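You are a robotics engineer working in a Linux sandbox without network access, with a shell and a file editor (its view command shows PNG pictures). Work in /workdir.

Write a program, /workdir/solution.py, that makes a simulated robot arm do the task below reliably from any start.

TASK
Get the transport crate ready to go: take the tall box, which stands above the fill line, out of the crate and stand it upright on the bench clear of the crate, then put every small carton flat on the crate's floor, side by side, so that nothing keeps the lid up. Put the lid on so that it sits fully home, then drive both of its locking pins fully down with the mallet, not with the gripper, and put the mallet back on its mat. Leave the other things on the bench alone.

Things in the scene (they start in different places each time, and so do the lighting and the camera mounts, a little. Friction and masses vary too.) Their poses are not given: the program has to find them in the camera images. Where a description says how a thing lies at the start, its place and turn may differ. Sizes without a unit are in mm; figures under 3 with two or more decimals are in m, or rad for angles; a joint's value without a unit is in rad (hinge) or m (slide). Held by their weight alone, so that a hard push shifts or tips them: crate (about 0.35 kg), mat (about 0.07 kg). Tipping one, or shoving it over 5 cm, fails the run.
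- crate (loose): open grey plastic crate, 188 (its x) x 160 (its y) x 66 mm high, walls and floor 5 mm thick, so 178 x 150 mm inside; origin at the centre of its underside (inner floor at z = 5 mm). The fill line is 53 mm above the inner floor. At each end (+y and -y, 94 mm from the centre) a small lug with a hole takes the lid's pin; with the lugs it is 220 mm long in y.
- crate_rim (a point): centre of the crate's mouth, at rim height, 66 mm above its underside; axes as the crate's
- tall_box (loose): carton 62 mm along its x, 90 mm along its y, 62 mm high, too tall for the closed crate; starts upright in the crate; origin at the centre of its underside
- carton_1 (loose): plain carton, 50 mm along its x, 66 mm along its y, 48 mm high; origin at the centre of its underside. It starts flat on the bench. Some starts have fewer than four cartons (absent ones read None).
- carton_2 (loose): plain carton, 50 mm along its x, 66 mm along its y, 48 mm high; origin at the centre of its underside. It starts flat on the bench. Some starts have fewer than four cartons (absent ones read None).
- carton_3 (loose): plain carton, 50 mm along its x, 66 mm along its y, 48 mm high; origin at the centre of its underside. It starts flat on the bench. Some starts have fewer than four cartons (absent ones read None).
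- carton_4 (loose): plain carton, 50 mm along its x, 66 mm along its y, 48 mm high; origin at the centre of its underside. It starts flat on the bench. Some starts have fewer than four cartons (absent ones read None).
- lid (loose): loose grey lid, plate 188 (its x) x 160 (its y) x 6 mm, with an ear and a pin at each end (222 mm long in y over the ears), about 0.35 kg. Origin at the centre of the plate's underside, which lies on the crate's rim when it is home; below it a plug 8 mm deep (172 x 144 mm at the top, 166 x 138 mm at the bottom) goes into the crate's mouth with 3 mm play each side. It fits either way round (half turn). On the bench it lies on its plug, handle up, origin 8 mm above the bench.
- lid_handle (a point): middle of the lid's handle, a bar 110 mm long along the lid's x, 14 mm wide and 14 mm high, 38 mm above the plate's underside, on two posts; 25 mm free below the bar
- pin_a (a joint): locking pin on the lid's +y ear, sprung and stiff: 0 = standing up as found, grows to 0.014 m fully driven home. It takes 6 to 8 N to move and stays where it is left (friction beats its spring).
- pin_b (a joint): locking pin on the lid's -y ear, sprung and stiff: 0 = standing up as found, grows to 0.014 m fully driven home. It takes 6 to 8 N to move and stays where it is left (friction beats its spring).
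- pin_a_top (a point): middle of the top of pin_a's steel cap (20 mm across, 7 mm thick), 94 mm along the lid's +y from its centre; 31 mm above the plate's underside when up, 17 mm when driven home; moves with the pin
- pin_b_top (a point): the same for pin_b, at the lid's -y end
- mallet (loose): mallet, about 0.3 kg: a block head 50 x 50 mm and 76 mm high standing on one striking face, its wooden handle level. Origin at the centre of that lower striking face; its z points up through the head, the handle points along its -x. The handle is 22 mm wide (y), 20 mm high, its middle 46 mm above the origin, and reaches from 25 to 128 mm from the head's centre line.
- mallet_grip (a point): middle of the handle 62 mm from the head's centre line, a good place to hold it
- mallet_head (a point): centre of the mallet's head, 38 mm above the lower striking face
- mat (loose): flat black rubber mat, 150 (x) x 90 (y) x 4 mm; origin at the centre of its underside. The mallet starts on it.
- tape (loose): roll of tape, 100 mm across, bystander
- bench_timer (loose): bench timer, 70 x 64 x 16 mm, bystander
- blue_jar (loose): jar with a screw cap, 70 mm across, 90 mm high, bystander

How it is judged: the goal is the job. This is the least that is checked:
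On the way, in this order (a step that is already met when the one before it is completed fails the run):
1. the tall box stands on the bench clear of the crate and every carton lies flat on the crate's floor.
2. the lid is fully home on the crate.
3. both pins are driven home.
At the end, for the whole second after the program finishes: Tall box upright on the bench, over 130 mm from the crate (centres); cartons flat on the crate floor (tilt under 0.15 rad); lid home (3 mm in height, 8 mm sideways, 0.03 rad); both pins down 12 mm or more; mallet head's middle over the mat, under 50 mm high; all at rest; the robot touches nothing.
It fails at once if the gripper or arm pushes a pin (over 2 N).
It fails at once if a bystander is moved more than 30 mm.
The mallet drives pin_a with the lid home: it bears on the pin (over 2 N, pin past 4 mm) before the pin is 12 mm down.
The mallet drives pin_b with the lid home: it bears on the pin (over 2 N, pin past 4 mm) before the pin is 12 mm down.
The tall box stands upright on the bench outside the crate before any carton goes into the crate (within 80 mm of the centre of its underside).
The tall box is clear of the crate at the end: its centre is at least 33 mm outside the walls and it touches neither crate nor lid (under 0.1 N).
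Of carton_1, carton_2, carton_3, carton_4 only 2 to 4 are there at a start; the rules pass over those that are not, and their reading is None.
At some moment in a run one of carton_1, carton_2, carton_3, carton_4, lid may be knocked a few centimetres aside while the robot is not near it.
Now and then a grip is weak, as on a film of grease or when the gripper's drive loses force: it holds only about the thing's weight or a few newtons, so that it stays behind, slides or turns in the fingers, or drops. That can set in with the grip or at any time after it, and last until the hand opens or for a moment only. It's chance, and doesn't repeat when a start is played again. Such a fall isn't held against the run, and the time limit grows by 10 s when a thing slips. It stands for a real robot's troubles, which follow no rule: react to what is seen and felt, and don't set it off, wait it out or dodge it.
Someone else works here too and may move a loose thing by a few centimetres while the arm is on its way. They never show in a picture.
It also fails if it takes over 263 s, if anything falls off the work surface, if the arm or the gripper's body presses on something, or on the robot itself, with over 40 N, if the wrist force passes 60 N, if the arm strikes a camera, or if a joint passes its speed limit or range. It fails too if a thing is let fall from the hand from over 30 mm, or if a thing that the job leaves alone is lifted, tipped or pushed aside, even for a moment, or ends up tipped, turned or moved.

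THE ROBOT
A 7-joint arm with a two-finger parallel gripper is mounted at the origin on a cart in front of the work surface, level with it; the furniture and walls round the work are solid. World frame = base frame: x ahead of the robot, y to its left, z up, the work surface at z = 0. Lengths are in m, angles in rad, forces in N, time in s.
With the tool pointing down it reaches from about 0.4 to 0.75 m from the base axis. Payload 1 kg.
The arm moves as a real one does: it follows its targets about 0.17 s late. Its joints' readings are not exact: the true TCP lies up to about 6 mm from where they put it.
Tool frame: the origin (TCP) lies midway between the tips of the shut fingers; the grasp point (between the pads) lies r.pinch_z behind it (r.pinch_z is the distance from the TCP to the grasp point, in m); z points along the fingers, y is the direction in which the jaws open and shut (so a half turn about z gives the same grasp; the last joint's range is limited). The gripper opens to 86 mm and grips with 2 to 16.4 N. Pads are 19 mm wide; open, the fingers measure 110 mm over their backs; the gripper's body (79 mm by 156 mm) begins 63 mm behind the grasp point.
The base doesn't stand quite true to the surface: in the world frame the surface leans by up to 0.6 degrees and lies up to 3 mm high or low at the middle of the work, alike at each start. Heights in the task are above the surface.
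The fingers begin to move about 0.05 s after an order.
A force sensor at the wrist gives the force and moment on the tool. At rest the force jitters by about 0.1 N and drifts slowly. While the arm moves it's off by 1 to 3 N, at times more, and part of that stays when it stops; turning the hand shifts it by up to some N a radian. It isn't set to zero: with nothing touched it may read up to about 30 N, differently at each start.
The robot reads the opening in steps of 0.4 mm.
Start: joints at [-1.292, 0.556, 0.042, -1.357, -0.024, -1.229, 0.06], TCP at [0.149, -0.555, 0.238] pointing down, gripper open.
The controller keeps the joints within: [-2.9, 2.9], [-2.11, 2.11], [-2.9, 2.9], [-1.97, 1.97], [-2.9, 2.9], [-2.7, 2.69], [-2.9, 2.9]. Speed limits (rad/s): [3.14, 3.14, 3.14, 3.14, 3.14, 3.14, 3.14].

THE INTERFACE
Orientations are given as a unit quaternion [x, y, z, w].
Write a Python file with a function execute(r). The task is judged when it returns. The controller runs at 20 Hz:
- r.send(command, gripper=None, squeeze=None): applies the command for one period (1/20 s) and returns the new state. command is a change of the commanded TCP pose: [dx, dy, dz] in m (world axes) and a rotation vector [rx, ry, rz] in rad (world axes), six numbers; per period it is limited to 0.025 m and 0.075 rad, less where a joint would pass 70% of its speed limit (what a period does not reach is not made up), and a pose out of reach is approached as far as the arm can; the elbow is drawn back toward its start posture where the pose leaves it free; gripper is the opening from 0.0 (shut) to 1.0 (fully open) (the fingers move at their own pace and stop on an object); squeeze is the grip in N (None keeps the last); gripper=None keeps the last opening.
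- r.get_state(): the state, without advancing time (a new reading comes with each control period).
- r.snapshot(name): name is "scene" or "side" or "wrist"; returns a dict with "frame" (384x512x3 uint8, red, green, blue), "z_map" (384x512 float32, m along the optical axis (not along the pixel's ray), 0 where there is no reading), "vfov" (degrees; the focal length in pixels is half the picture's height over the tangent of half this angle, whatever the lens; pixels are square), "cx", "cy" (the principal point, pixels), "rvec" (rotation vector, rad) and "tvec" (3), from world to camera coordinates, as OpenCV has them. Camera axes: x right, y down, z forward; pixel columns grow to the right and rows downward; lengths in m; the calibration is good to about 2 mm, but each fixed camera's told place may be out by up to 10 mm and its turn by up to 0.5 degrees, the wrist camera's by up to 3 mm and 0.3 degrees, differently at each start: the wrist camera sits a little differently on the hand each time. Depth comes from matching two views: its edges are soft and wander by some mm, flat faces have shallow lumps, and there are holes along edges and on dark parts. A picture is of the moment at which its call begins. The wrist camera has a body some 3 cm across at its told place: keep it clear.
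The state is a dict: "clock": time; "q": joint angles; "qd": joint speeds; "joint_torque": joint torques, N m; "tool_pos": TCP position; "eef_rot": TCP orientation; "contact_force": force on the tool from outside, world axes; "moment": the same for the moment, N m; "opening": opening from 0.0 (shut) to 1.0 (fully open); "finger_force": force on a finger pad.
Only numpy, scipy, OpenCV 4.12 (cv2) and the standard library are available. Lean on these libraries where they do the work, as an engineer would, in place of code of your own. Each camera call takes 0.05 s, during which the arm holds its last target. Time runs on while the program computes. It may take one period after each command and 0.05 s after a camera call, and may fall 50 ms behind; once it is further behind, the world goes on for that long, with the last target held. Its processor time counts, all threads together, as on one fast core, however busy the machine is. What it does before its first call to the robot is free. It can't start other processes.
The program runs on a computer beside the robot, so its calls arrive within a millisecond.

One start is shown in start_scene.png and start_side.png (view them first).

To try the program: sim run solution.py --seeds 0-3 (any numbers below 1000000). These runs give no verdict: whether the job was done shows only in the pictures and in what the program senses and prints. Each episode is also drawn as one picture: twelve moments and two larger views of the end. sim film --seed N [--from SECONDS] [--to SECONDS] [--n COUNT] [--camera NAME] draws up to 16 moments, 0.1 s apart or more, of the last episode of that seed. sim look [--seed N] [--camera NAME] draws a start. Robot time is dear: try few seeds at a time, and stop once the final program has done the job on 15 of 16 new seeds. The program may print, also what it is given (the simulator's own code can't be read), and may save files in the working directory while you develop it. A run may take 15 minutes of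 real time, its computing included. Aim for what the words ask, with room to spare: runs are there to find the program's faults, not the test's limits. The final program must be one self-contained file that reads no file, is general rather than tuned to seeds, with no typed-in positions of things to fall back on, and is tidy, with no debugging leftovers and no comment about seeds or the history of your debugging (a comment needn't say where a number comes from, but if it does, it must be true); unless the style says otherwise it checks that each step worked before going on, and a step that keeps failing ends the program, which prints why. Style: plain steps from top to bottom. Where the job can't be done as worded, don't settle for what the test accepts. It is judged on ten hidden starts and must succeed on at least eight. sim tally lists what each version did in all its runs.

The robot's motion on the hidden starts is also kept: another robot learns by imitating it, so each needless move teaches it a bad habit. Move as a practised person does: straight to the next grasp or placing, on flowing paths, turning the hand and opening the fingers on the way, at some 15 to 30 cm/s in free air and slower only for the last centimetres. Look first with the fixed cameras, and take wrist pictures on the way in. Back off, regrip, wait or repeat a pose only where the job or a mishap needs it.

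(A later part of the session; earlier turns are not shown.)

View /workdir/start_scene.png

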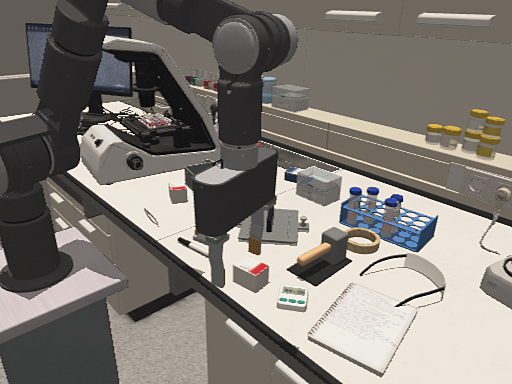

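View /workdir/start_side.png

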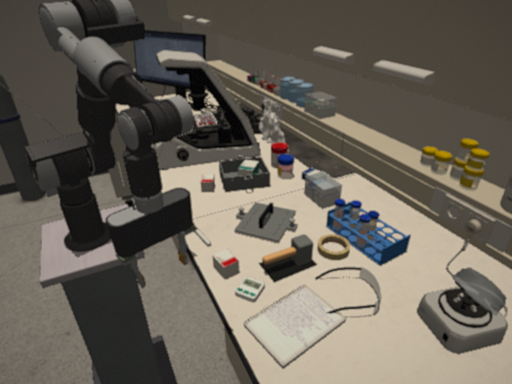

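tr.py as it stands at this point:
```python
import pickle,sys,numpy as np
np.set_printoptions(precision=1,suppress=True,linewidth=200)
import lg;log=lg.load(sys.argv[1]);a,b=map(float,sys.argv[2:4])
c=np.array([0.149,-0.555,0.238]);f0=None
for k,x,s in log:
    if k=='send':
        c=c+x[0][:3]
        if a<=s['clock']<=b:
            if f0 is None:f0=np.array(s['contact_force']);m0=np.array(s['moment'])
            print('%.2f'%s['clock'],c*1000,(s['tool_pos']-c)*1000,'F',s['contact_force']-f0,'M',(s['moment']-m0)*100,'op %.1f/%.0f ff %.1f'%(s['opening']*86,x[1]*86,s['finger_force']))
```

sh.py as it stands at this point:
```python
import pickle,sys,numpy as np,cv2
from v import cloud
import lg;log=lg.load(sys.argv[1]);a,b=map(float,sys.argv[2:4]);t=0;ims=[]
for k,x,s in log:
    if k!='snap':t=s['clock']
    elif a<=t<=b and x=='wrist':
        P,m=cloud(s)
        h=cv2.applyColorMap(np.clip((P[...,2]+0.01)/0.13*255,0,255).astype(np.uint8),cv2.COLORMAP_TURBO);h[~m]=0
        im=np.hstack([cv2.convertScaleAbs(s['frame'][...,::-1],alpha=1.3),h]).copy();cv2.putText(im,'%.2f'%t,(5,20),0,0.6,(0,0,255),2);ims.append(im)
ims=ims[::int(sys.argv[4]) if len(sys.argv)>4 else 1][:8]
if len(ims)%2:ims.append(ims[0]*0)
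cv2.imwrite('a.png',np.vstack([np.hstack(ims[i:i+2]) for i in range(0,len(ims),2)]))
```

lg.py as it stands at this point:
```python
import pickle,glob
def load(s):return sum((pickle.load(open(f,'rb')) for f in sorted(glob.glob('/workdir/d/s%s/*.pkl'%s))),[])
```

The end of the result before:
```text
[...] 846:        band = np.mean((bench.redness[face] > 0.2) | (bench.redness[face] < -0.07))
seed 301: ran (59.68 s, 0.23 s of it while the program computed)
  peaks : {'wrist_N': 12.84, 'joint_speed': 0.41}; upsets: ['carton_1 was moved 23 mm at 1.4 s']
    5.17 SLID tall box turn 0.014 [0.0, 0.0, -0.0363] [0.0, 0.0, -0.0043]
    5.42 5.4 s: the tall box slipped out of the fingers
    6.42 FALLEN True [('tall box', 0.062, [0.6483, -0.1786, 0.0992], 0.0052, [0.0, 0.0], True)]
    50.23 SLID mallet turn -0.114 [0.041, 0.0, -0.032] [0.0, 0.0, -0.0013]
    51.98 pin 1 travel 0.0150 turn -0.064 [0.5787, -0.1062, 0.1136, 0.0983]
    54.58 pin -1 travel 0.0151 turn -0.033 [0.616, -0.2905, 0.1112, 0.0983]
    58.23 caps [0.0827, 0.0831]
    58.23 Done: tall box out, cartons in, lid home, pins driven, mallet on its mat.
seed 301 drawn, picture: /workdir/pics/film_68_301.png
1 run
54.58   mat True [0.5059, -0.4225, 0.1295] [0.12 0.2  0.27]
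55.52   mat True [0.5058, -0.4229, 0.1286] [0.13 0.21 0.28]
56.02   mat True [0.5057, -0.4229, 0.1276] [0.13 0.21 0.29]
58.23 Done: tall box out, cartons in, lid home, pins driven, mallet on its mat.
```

```bash
cd /workdir && awk '$1<9.5' d/s301/log.txt; python3 tr.py 301 4.3 5.5; python3 tr.py 301 7.4 8.6; python3 sh.py 301 3 8.5
```

View /workdir/a.png

```text
0.00   fit crate [0.554, -0.254, -1.3371] base 0.0000 seen 0.00 agr 0.50 
0.00   fit tall box [0.574, -0.234, -1.3371] base 0.0050 seen 0.00 agr 0.50 
0.00   pose [0.6343, -0.1742, 0.037, -1.2681] 
0.00   arc top 0.238
0.97   fit crate [0.6418, -0.2375, 0.2193] base 0.0000 seen 0.03 agr 0.83 
0.97   fit tall box [0.5738, -0.2244, 1.7653] base 0.0050 seen 0.01 agr 0.97 
0.97   pose [0.6343, -0.1742, 0.0363, -1.2681] 
1.62   fit crate [0.5518, -0.1978, 1.728] base 0.0000 seen 0.46 agr 0.65 
1.62   fit tall box [0.647, -0.178, 0.1473] base 0.0050 seen 0.38 agr 0.88 
1.62   pose [0.6343, -0.1742, 0.0369, -1.2681] 
2.27   fit crate [0.6285, -0.1964, 0.2019] base 0.0000 seen 0.87 agr 0.82 
2.27   fit tall box [0.6478, -0.1792, 0.1175] base 0.0050 seen 0.95 agr 0.93 
2.27   fingers [0.084, 0.0, 0.0064]
2.27   pose [0.6478, -0.1792, 0.0371, 0.1175] 
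3.02   fit crate [0.6289, -0.1956, 0.2028] base 0.0000 seen 0.94 agr 0.89 
3.02   fit tall box [0.6475, -0.1784, 0.112] base 0.0050 seen 0.99 agr 0.95 
3.02   fingers [0.082, -0.001, 0.0084]
3.02   pose [0.6476, -0.1794, 0.0367, 0.112] 
3.42   fit crate [0.6291, -0.1955, 0.2045] base 0.0000 seen 0.96 agr 0.92 
3.42   fit tall box [0.6487, -0.1777, 0.1025] base 0.0050 seen 1.00 agr 0.96 
3.42   fingers [0.082, -0.001, 0.008]
3.42   pose [0.6488, -0.1787, 0.0365, 0.1025] 
3.92   fit crate [0.6294, -0.1952, 0.2049] base 0.0000 seen 0.96 agr 0.93 
3.92   fit tall box [0.6483, -0.1767, 0.1036] base 0.0050 seen 1.00 agr 0.96 
3.92   fingers [0.081, -0.0015, 0.008]
3.92   pose [0.6484, -0.1782, 0.0363, 0.1036] 
4.87   gap 0.0621 ff 16.4 [-0.0008, 0.0003, 0.0008]
5.17 SLID tall box turn 0.014 [0.0, 0.0, -0.0363] [0.0, 0.0, -0.0043]
5.17   spot [0.44, -0.17, 0.0356, -0.1582]
5.17   arc top 0.136
5.42 5.4 s: the tall box slipped out of the fingers
6.42   fit crate [0.6294, -0.1953, 0.2032] base 0.0000 seen 0.97 agr 0.95 
6.42   fit tall box [0.6483, -0.1786, 0.0992] base 0.0052 seen 1.00 agr 0.88 
6.42   fit tall box [0.6601, -0.1778, 0.105] base -0.0228 seen 1.00 agr 0.84 
6.42 FALLEN True [('tall box', 0.062, [0.6483, -0.1786, 0.0992], 0.0052, [0.0, 0.0], True)]
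6.42   fit crate [0.6294, -0.1953, 0.2031] base 0.0000 seen 0.97 agr 0.95 
6.42   fit tall box [0.6482, -0.1786, 0.0993] base 0.0052 seen 1.00 agr 0.88 
6.42   fingers [0.082, -0.001, 0.0088]
6.42   pose [0.6483, -0.1796, 0.0366, 0.0993] 
6.42   arc top 0.160
6.97   fit crate [0.6293, -0.1953, 0.2049] base 0.0000 seen 0.99 agr 0.94 
6.97   fit tall box [0.6477, -0.1784, 0.1112] base 0.0052 seen 1.00 agr 0.92 
6.97   fingers [0.082, -0.001, 0.009]
6.97   pose [0.6478, -0.1794, 0.0366, 0.1112] 
7.92   gap 0.0621 ff 16.4 [-0.0001, -0.0001, 0.0012]
8.22   meas tall box turn 0.004 [-0.0, 0.0, -0.0335] [0.0, 0.0, -0.0015]
8.22   spot [0.44, -0.17, 0.0323, -0.1506]
8.22   arc top 0.134
9.07   meas tall box turn 0.004 [-0.0, 0.0, -0.0334] [0.0, 0.0, 0.0001]
9.07   spot [0.44, -0.17, 0.0326, -0.1506]
4.32 [ 648.4 -178.2   53.5] [ 2.7 -2.5 19.6] F [0. 0. 0.] M [0. 0. 0.] op 80.8/81 ff 0.0
4.37 [ 648.4 -178.2   48. ] [ 2.5 -1.7 19.4] F [-1.   0.5  0.7] M [ 2.5  1.8 -1. ] op 80.8/81 ff 0.0
4.42 [ 648.4 -178.2   42.7] [ 1.9 -1.  18.6] F [-0.6  0.6  0.9] M [ 2.2  2.3 -1.2] op 80.8/81 ff 0.0
4.47 [ 648.4 -178.2   39.1] [ 1.3 -0.8 16.3] F [-0.1  0.1  0.8] M [ 1.9  2.8 -0.5] op 80.8/81 ff 0.0
4.52 [ 648.4 -178.2   38.1] [ 0.7 -0.7 11.7] F [0.4 0.4 0.6] M [ 1.6  1.9 -0.6] op 80.8/81 ff 0.0
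4.57 [ 648.4 -178.2   36.8] [ 0.1 -0.6  8.3] F [ 0.6 -0.3  0.2] M [ 1.2  1.6 -1.4] op 80.8/81 ff 0.0
4.62 [ 648.4 -178.2   36.3] [-0.3 -0.5  5.5] F [-0.1  0.4 -0.2] M [ 0.8  3.8 -0.3] op 80.8/81 ff 0.0
4.67 [ 648.4 -178.2   36.3] [-0.1 -0.4  3.5] F [-0.2  0.1  0.1] M [ 1.   1.3 -0.7] op 80.8/0 ff 0.0
4.72 [ 648.4 -178.2   36.3] [-0.2 -0.3  2.3] F [-0.6  0.5  0.6] M [2.2 0.5 0.3] op 76.9/0 ff 0.0
4.77 [ 648.4 -178.2   36.3] [-0.6 -0.1  1.4] F [-0.1  0.4  0.7] M [1.5 1.5 0.1] op 69.7/0 ff 0.0
4.82 [ 648.4 -178.2   36.3] [-0.9  0.3  0.8] F [-0.6  0.3  6.2] M [26.7  4.  -2.5] op 62.1/0 ff 16.5
4.87 [ 648.4 -178.2   36.3] [-0.8  0.3  0.8] F [-0.2  0.6  2.1] M [ 7.2  1.1 -0.4] op 62.1/0 ff 16.4
4.92 [ 648.4 -178.2   38. ] [-0.8  0.3 -0.9] F [0.3 0.6 3.5] M [14.7 -6.8 -0.9] op 62.1/0 ff 16.4
4.97 [ 648.4 -178.2   41.5] [-0.9  0.3 -4.4] F [0.3 0.6 2.4] M [ 9.3 -6.1 -2. ] op 62.1/0 ff 16.4
5.02 [ 648.4 -178.2   46.8] [-1.1  0.3 -9.7] F [-0.3  0.4  0.8] M [ 2.6 -4.3 -0.9] op 62.4/0 ff 12.5
5.07 [ 648.4 -178.2   52.3] [ -2.1   0.5 -15.1] F [-0.1  0.7 -0.7] M [ 1.1 -2.1 -0.3] op 62.4/0 ff 7.1
5.12 [ 648.4 -178.2   57.8] [ -3.3   0.7 -19.7] F [-0.7  0.5 -1.1] M [-3.9  0.7 -0.2] op 62.4/0 ff 6.7
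5.17 [ 648.4 -178.2   63.3] [ -4.    0.9 -22.6] F [-0.1 -0.1 -2.5] M [-3.6  1.2 -0.6] op 62.4/0 ff 6.6
5.27 [ 648.4 -178.2   70.5] [ -1.8   0.3 -17.8] F [-0.2  0.4 -0.9] M [-0.2  2.5  0.3] op 62.4/0 ff 6.6
5.32 [ 648.4 -178.2   79.5] [ -0.5   0.1 -21. ] F [0.3 0.4 0.3] M [ 0.3 -1.7  0.1] op 62.4/0 ff 6.6
5.37 [ 648.4 -178.2   90.3] [ -1.1   0.1 -26.4] F [-0.4  0.  -0.6] M [-3.3  0.   0.1] op 62.1/0 ff 6.6
5.42 [ 648.2 -178.2   99.3] [ -1.5  -0.1 -28.7] F [-0.7  0.6  0.8] M [1.4 5.3 0. ] op 50.9/0 ff 0.0
5.47 [ 648.2 -178.2   84.3] [-0.9 -0.5 -4.8] F [-1.6  0.6  1.1] M [1.1 6.8 0. ] op 32.8/0 ff 0.0
7.42 [ 647.8 -179.4   46.1] [ 0.5 -0.5 18.3] F [0. 0. 0.] M [0. 0. 0.] op 81.9/82 ff 0.0
7.47 [ 647.8 -179.4   41.3] [ 0.3 -0.4 17.4] F [ 0.4  0.  -0.6] M [-1.1 -0.2  0.1] op 81.9/82 ff 0.0
7.52 [ 647.8 -179.4   39. ] [ 0.2 -0.4 14. ] F [-0.4  0.7 -0.3] M [-0.1 -0.5 -0.3] op 81.9/82 ff 0.0
7.57 [ 647.8 -179.4   37.7] [-0.2 -0.3 10.2] F [ 0.2  0.4 -0.2] M [-1.1 -0.7 -0.3] op 81.9/82 ff 0.0
7.62 [ 647.8 -179.4   36.9] [-0.6 -0.1  6.8] F [-0.1  0.7 -0.2] M [-1.2  0.8 -0.7] op 81.9/82 ff 0.0
7.67 [ 647.8 -179.4   36.6] [-0.7 -0.1  4.4] F [ 0.   0.1 -0. ] M [-0.6  0.6 -0. ] op 81.9/82 ff 0.0
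7.72 [ 647.8 -179.4   36.6] [-0.4 -0.2  2.9] F [-0.2 -0.  -0.1] M [ 0.  -0.3 -0.4] op 81.9/0 ff 0.0
7.77 [ 647.8 -179.4   36.6] [-0.1 -0.3  2.1] F [0.4 0.2 0.2] M [-0.8 -0.5 -0.3] op 78.0/0 ff 0.0
7.82 [ 647.8 -179.4   36.6] [-0.1 -0.4  1.6] F [0.  0.4 0.1] M [-1.4 -0.7  0.7] op 70.7/0 ff 0.0
7.87 [ 647.8 -179.4   36.6] [-0.2 -0.1  1.2] F [-0.5  2.1  1.5] M [-10.1   1.7   1.2] op 62.1/0 ff 6.2
7.92 [ 647.8 -179.4   36.6] [-0.1 -0.1  1.2] F [-0.4  0.6  1.4] M [5.9 6.1 0.1] op 62.1/0 ff 16.4
7.97 [ 647.8 -179.4   38.3] [-0.1 -0.1 -0.5] F [-0.2  1.   1.5] M [13.1  3.9  0.3] op 62.1/0 ff 16.4
8.02 [ 647.8 -179.4   41.8] [-0.1 -0.1 -4. ] F [0.1 0.7 1.2] M [ 9.1 -0.6  0.3] op 62.1/0 ff 16.4
8.07 [ 647.8 -179.4   47.1] [-0.1 -0.1 -9.3] F [0.3 0.6 1. ] M [ 2.7 -3.9 -0.2] op 62.1/0 ff 16.4
8.12 [ 647.8 -179.4   52.6] [ -1.    0.1 -14.8] F [ 0.6 -0.1  1.1] M [ -0.7 -19.8  -1. ] op 62.1/0 ff 16.4
8.17 [ 647.8 -179.4   58.1] [ -3.1   0.5 -19.9] F [ 0.9 -0.1 -1.5] M [ -9.  -12.1   0.8] op 62.1/0 ff 16.4
8.22 [ 647.8 -179.4   63.6] [ -6.2   1.6 -23.7] F [ 0.1  0.7 -3.7] M [ 1.8 10.4 -0.2] op 62.1/0 ff 16.4
8.32 [ 647.8 -179.4   70.8] [ -3.3   0.7 -19.1] F [-0.1 -0.6 -0.9] M [-2.5 -2.5  0.5] op 62.1/0 ff 16.4
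8.37 [ 647.8 -179.4   79.8] [ -1.1  -0.1 -21.4] F [ 0.8 -0.3 -0.7] M [-4.9 -8.7  0.4] op 62.1/0 ff 16.4
8.42 [ 647.8 -179.4   90.2] [ -1.4  -0.1 -26.1] F [-0.1  0.2 -1. ] M [-2.7 -4.1  1.2] op 62.1/0 ff 16.4
8.47 [ 647.3 -179.4   98.5] [ -1.8   0.  -27.9] F [-1.1  1.  -2.7] M [-1.1  3.9 -0.4] op 62.1/0 ff 16.4
8.52 [ 645.6 -179.3  104.9] [  0.1  -0.4 -25.9] F [-0.6 -0.5 -1.8] M [-1.2  1.8  0.6] op 62.1/0 ff 16.4
8.57 [ 642.1 -179.1  111.4] [  4.6  -1.1 -23. ] F [ 0.8  0.1 -0.9] M [-3.  -3.8 -0.2] op 62.1/0 ff 16.4
```

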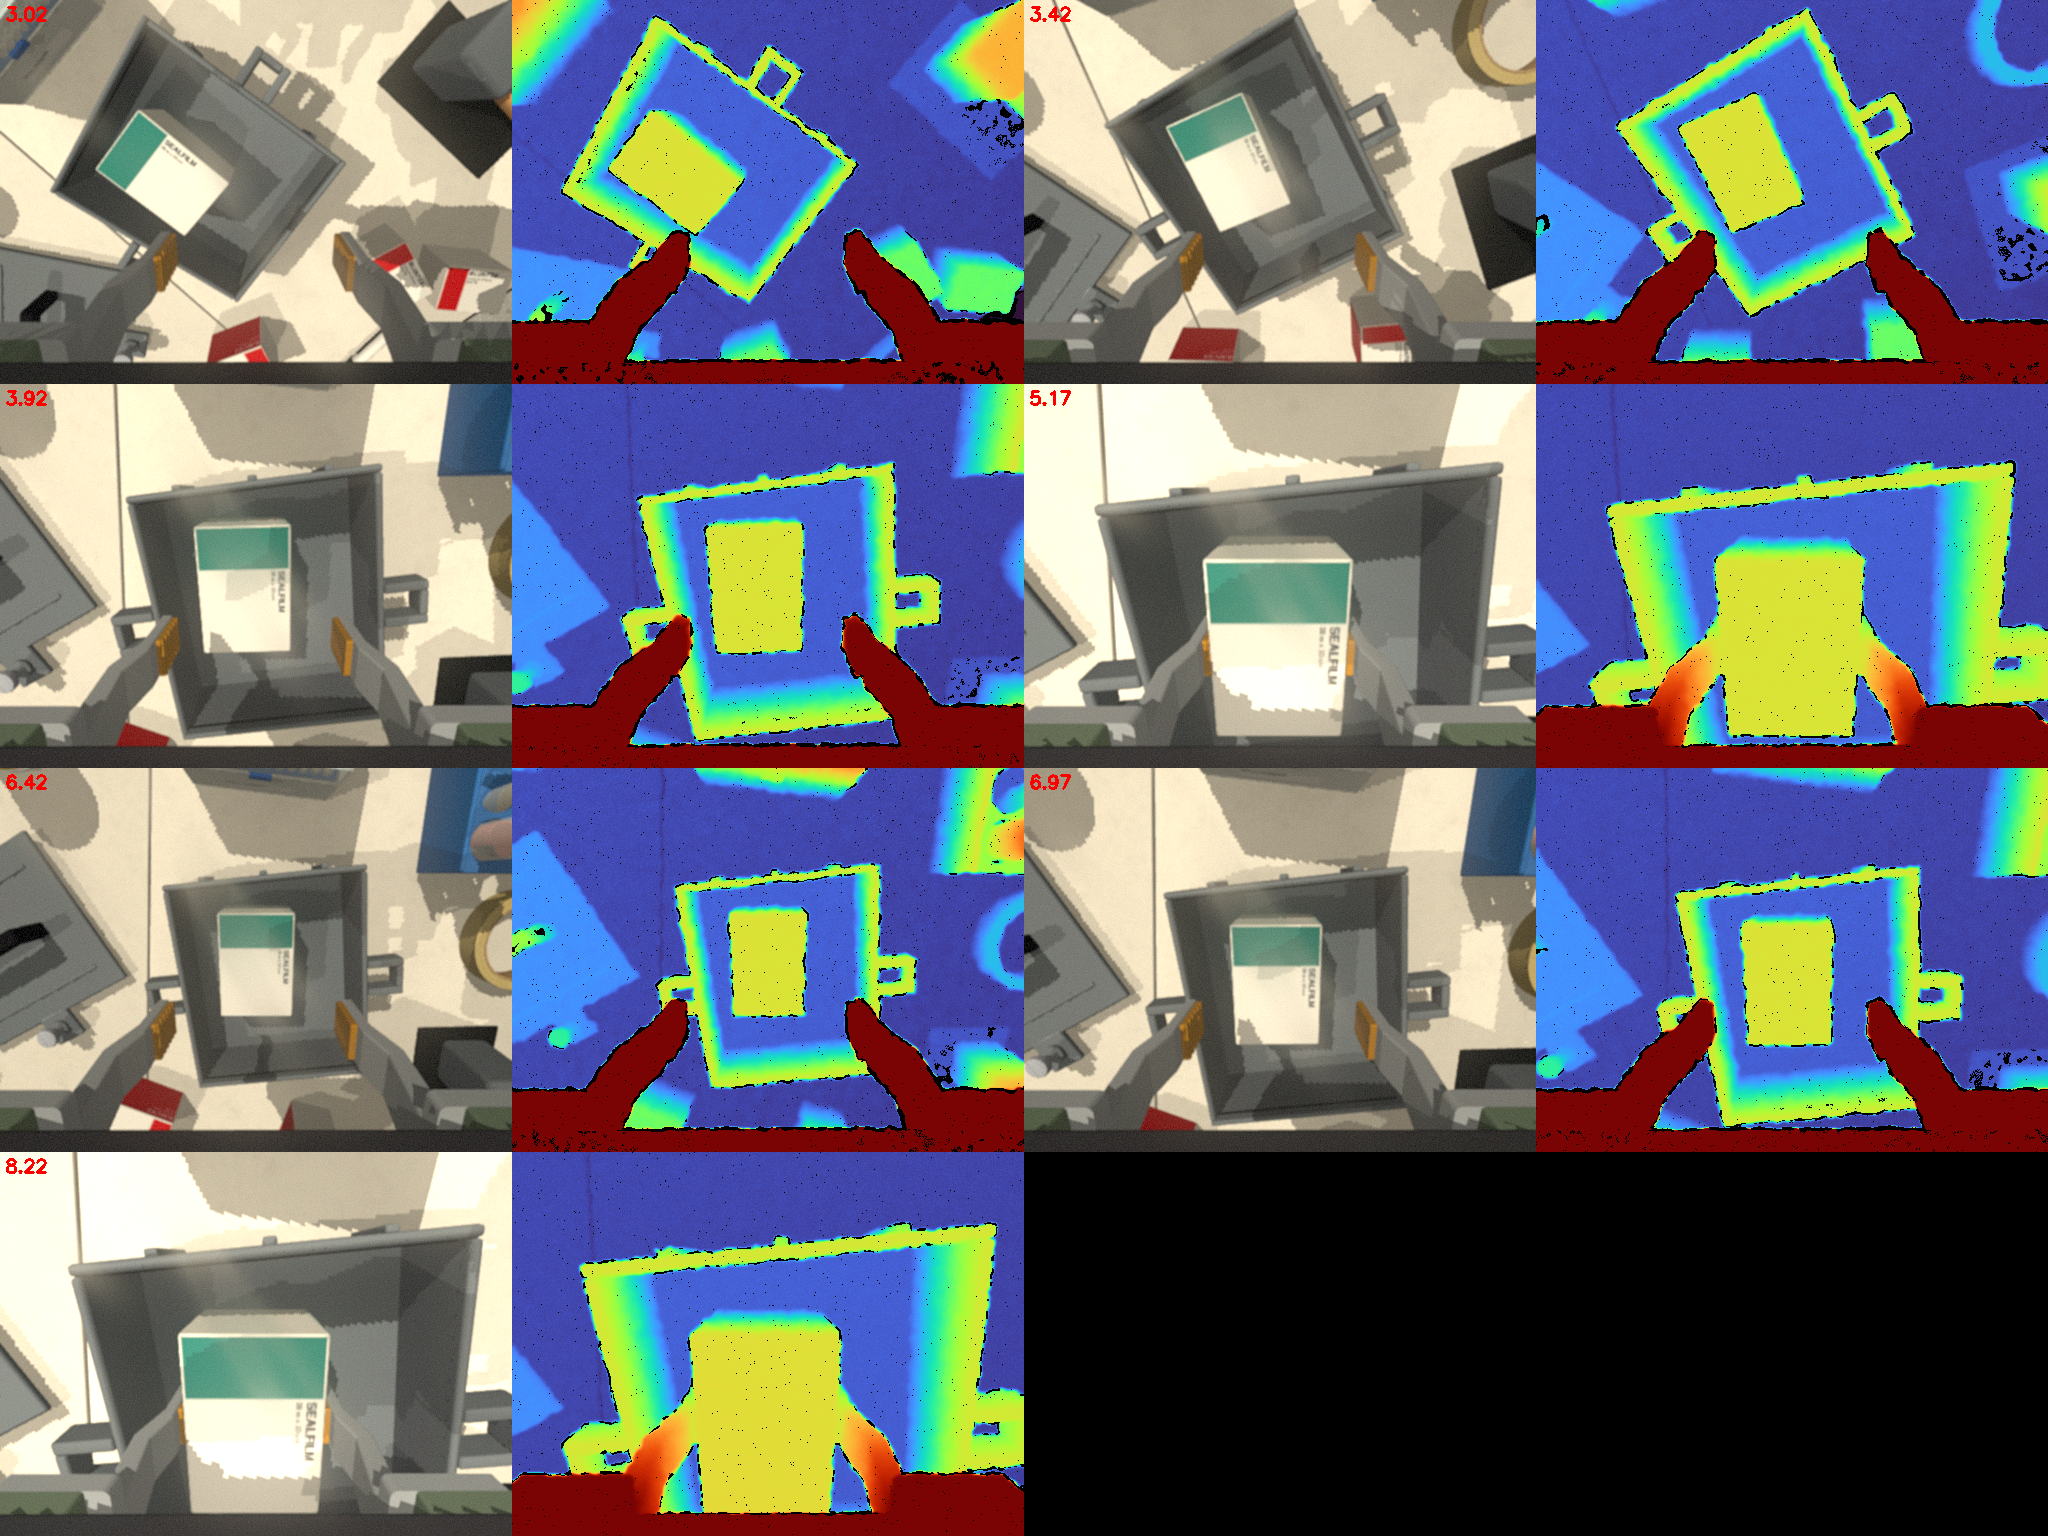

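```bash
cd /workdir && python3 - <<'E'
import lg,glob,numpy as np
for d in sorted(glob.glob('d/s[0-9]*/')):
    s=d[3:-1];log=[(x,v) for k,x,v in lg.load(s) if k=='send'];held=0;run=[]
    for x,v in log:
        closed=x[1]==0 and v['opening']>0.08
        if not closed:held=0
        elif v['finger_force']>14:held+=1
        if closed and held and v['finger_force']<13:run.append((round(v['clock'],2),round(v['finger_force'],1),round(v['opening']*86),round(v['tool_pos'][2],3)))
        elif run:print(s,len(run),run[0],run[len(run)//2],run[-1],'then',round(v['finger_force'],1));run=[]
E
grep -l . d/s*/log.txt | xargs grep -h -H SLID | cut -c1-110
```

```text
10 10 (11.15, 4.2, 50, np.float64(0.019)) (11.45, 2.5, 50, np.float64(0.04)) (11.65, 0.0, 8, np.float64(0.069)) then 0.0
100 11 (19.7, 4.9, 50, np.float64(0.017)) (20.0, 3.5, 50, np.float64(0.037)) (20.25, 3.5, 50, np.float64(0.025)) then 3.5
15 2 (12.55, 7.0, 50, np.float64(0.128)) (12.6, 6.0, 50, np.float64(0.126)) (12.6, 6.0, 50, np.float64(0.126)) then 16.4
3 9 (5.15, 0.0, 66, np.float64(0.119)) (5.35, 0.0, 74, np.float64(0.133)) (5.6, 0.0, 30, np.float64(0.139)) then 0.0
3 34 (14.4, 12.3, 50, np.float64(0.02)) (15.3, 11.6, 50, np.float64(0.121)) (16.2, 0.0, 21, np.float64(0.128)) then 0.0
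3 11 (52.81, 3.1, 50, np.float64(0.019)) (53.11, 1.9, 50, np.float64(0.039)) (53.36, 1.9, 50, np.float64(0.024)) then 1.9
3 7 (74.36, 0.0, 18, np.float64(0.157)) (74.51, 0.0, 35, np.float64(0.158)) (74.66, 0.0, 13, np.float64(0.158)) then 0.0
3 7 (87.75, 2.0, 22, np.float64(0.177)) (87.9, 2.0, 22, np.float64(0.177)) (88.05, 1.9, 26, np.float64(0.177)) then 0.0
301 10 (5.02, 12.5, 62, np.float64(0.037)) (5.32, 6.6, 62, np.float64(0.059)) (5.52, 0.0, 15, np.float64(0.088)) then 0.0
6 2 (28.0, 7.2, 50, np.float64(0.133)) (28.05, 6.2, 50, np.float64(0.13)) (28.05, 6.2, 50, np.float64(0.13)) then 16.4
d/s10/log.txt:11.30 SLID carton turn 0.001 [0.0, 0.0, -0.0241] [0.0, 0.0, -0.0061]
d/s10/log.txt:57.25 SLID mallet turn 0.054 [0.041, 0.0, -0.0306] [0.0, 0.0, 0.0002]
d/s10/log.txt:63.60 SLID mallet turn 0.033 [0.041, 0.0, -0.0303] [0.0, 0.0, 0.0001]
d/s100/log.txt:19.85 SLID carton turn 0.011 [0.0, 0.0, -0.0252] [0.0, 0.0, -0.0072]
d/s11/log.txt:22.85 SLID lid turn -0.011 [0.0, 0.0, -0.0323] [0.0, 0.0, -0.0063]
d/s14/log.txt:38.85 SLID lid turn 0.013 [0.0, 0.0, -0.0327] [0.0, 0.0, -0.0067]
d/s3/log.txt:52.96 SLID carton turn 0.010 [0.0, 0.0, -0.0241] [0.0, 0.0, -0.0061]
d/s3/log.txt:68.56 SLID carton turn -0.003 [0.0, 0.0, -0.0143] [0.0, 0.0, 0.0038]
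d/s3/log.txt:88.05 SLID mallet turn 1.268 [0.0222, 0.0, -0.0454] [-0.0188, 0.0, -0.0157]
d/s301/log.txt:5.17 SLID tall box turn 0.014 [0.0, 0.0, -0.0363] [0.0, 0.0, -0.0043]
d/s301/log.txt:50.23 SLID mallet turn -0.114 [0.041, 0.0, -0.032] [0.0, 0.0, -0.0013]
d/s4/log.txt:6.20 SLID tall box turn 0.008 [0.0422, 0.0, -0.0334] [0.0422, 0.0, -0.0014]
d/s4/log.txt:7.10 SLID tall box turn 0.004 [0.0011, 0.0, -0.0334] [-0.0411, 0.0, 0.0]
d/s4/log.txt:11.85 SLID carton turn 0.004 [0.0481, 0.0, -0.0194] [0.0481, 0.0, -0.0014]
d/s4/log.txt:12.60 SLID carton turn -0.157 [-0.0041, 0.0, -0.0186] [-0.0522, 0.0, 0.0009]
d/s4/log.txt:13.55 SLID carton turn 0.003 [-0.0041, 0.0, -0.0195] [0.0, 0.0, -0.001]
d/s4/log.txt:15.25 SLID carton turn 0.010 [0.0745, 0.0, -0.0199] [0.0786, 0.0, -0.0003]
d/s4/log.txt:39.10 SLID mallet turn -0.032 [-0.041, 0.0, -0.0304] [0.0, 0.0, 0.0002]
d/s4/log.txt:41.80 SLID mallet turn -0.099 [-0.041, 0.0, -0.0304] [0.0, 0.0, 0.0]
d/s4/log.txt:44.35 SLID mallet turn -0.099 [-0.046, 0.0, -0.0302] [-0.005, 0.0, -0.0]
d/s5/log.txt:49.15 SLID mallet turn 0.037 [0.041, 0.0, -0.0302] [0.0, 0.0, 0.0002]
d/s5/log.txt:51.75 SLID mallet turn 0.075 [0.041, 0.0, -0.0302] [0.0, 0.0, 0.0001]
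d/s5/log.txt:54.00 SLID mallet turn 0.022 [0.041, 0.0, -0.0301] [0.0, 0.0, 0.0]
d/s6/log.txt:28.10 SLID carton turn 0.025 [-0.0, 0.0, -0.0261] [0.0, 0.0, -0.0065]
d/s6/log.txt:29.50 SLID carton turn -0.007 [-0.0, 0.0, -0.0256] [0.0, 0.0, 0.0004]
d/s6/log.txt:45.90 SLID mallet turn 0.028 [0.041, 0.0, -0.0306] [0.0, 0.0, 0.0002]
d/s6/log.txt:52.10 SLID mallet turn -0.008 [0.041, 0.0, -0.0305] [0.0, 0.0, 0.0002]
d/s7/log.txt:49.15 SLID mallet turn 0.028 [0.041, 0.0, -0.0299] [0.0, 0.0, 0.0003]
d/s7/log.txt:54.30 SLID mallet turn 0.005 [0.041, 0.0, -0.0297] [0.0, 0.0, 0.0002]
d/s9/log.txt:34.15 SLID mallet turn 0.054 [0.041, 0.0, -0.0288] [0.0, 0.0, 0.0003]
d/s9/log.txt:36.70 SLID mallet turn 0.107 [0.041, 0.0, -0.0287] [0.0, 0.0, 0.0002]
d/s9/log.txt:39.05 SLID mallet turn 0.049 [0.041, 0.0, -0.027] [0.0, 0.0, 0.0016]
```

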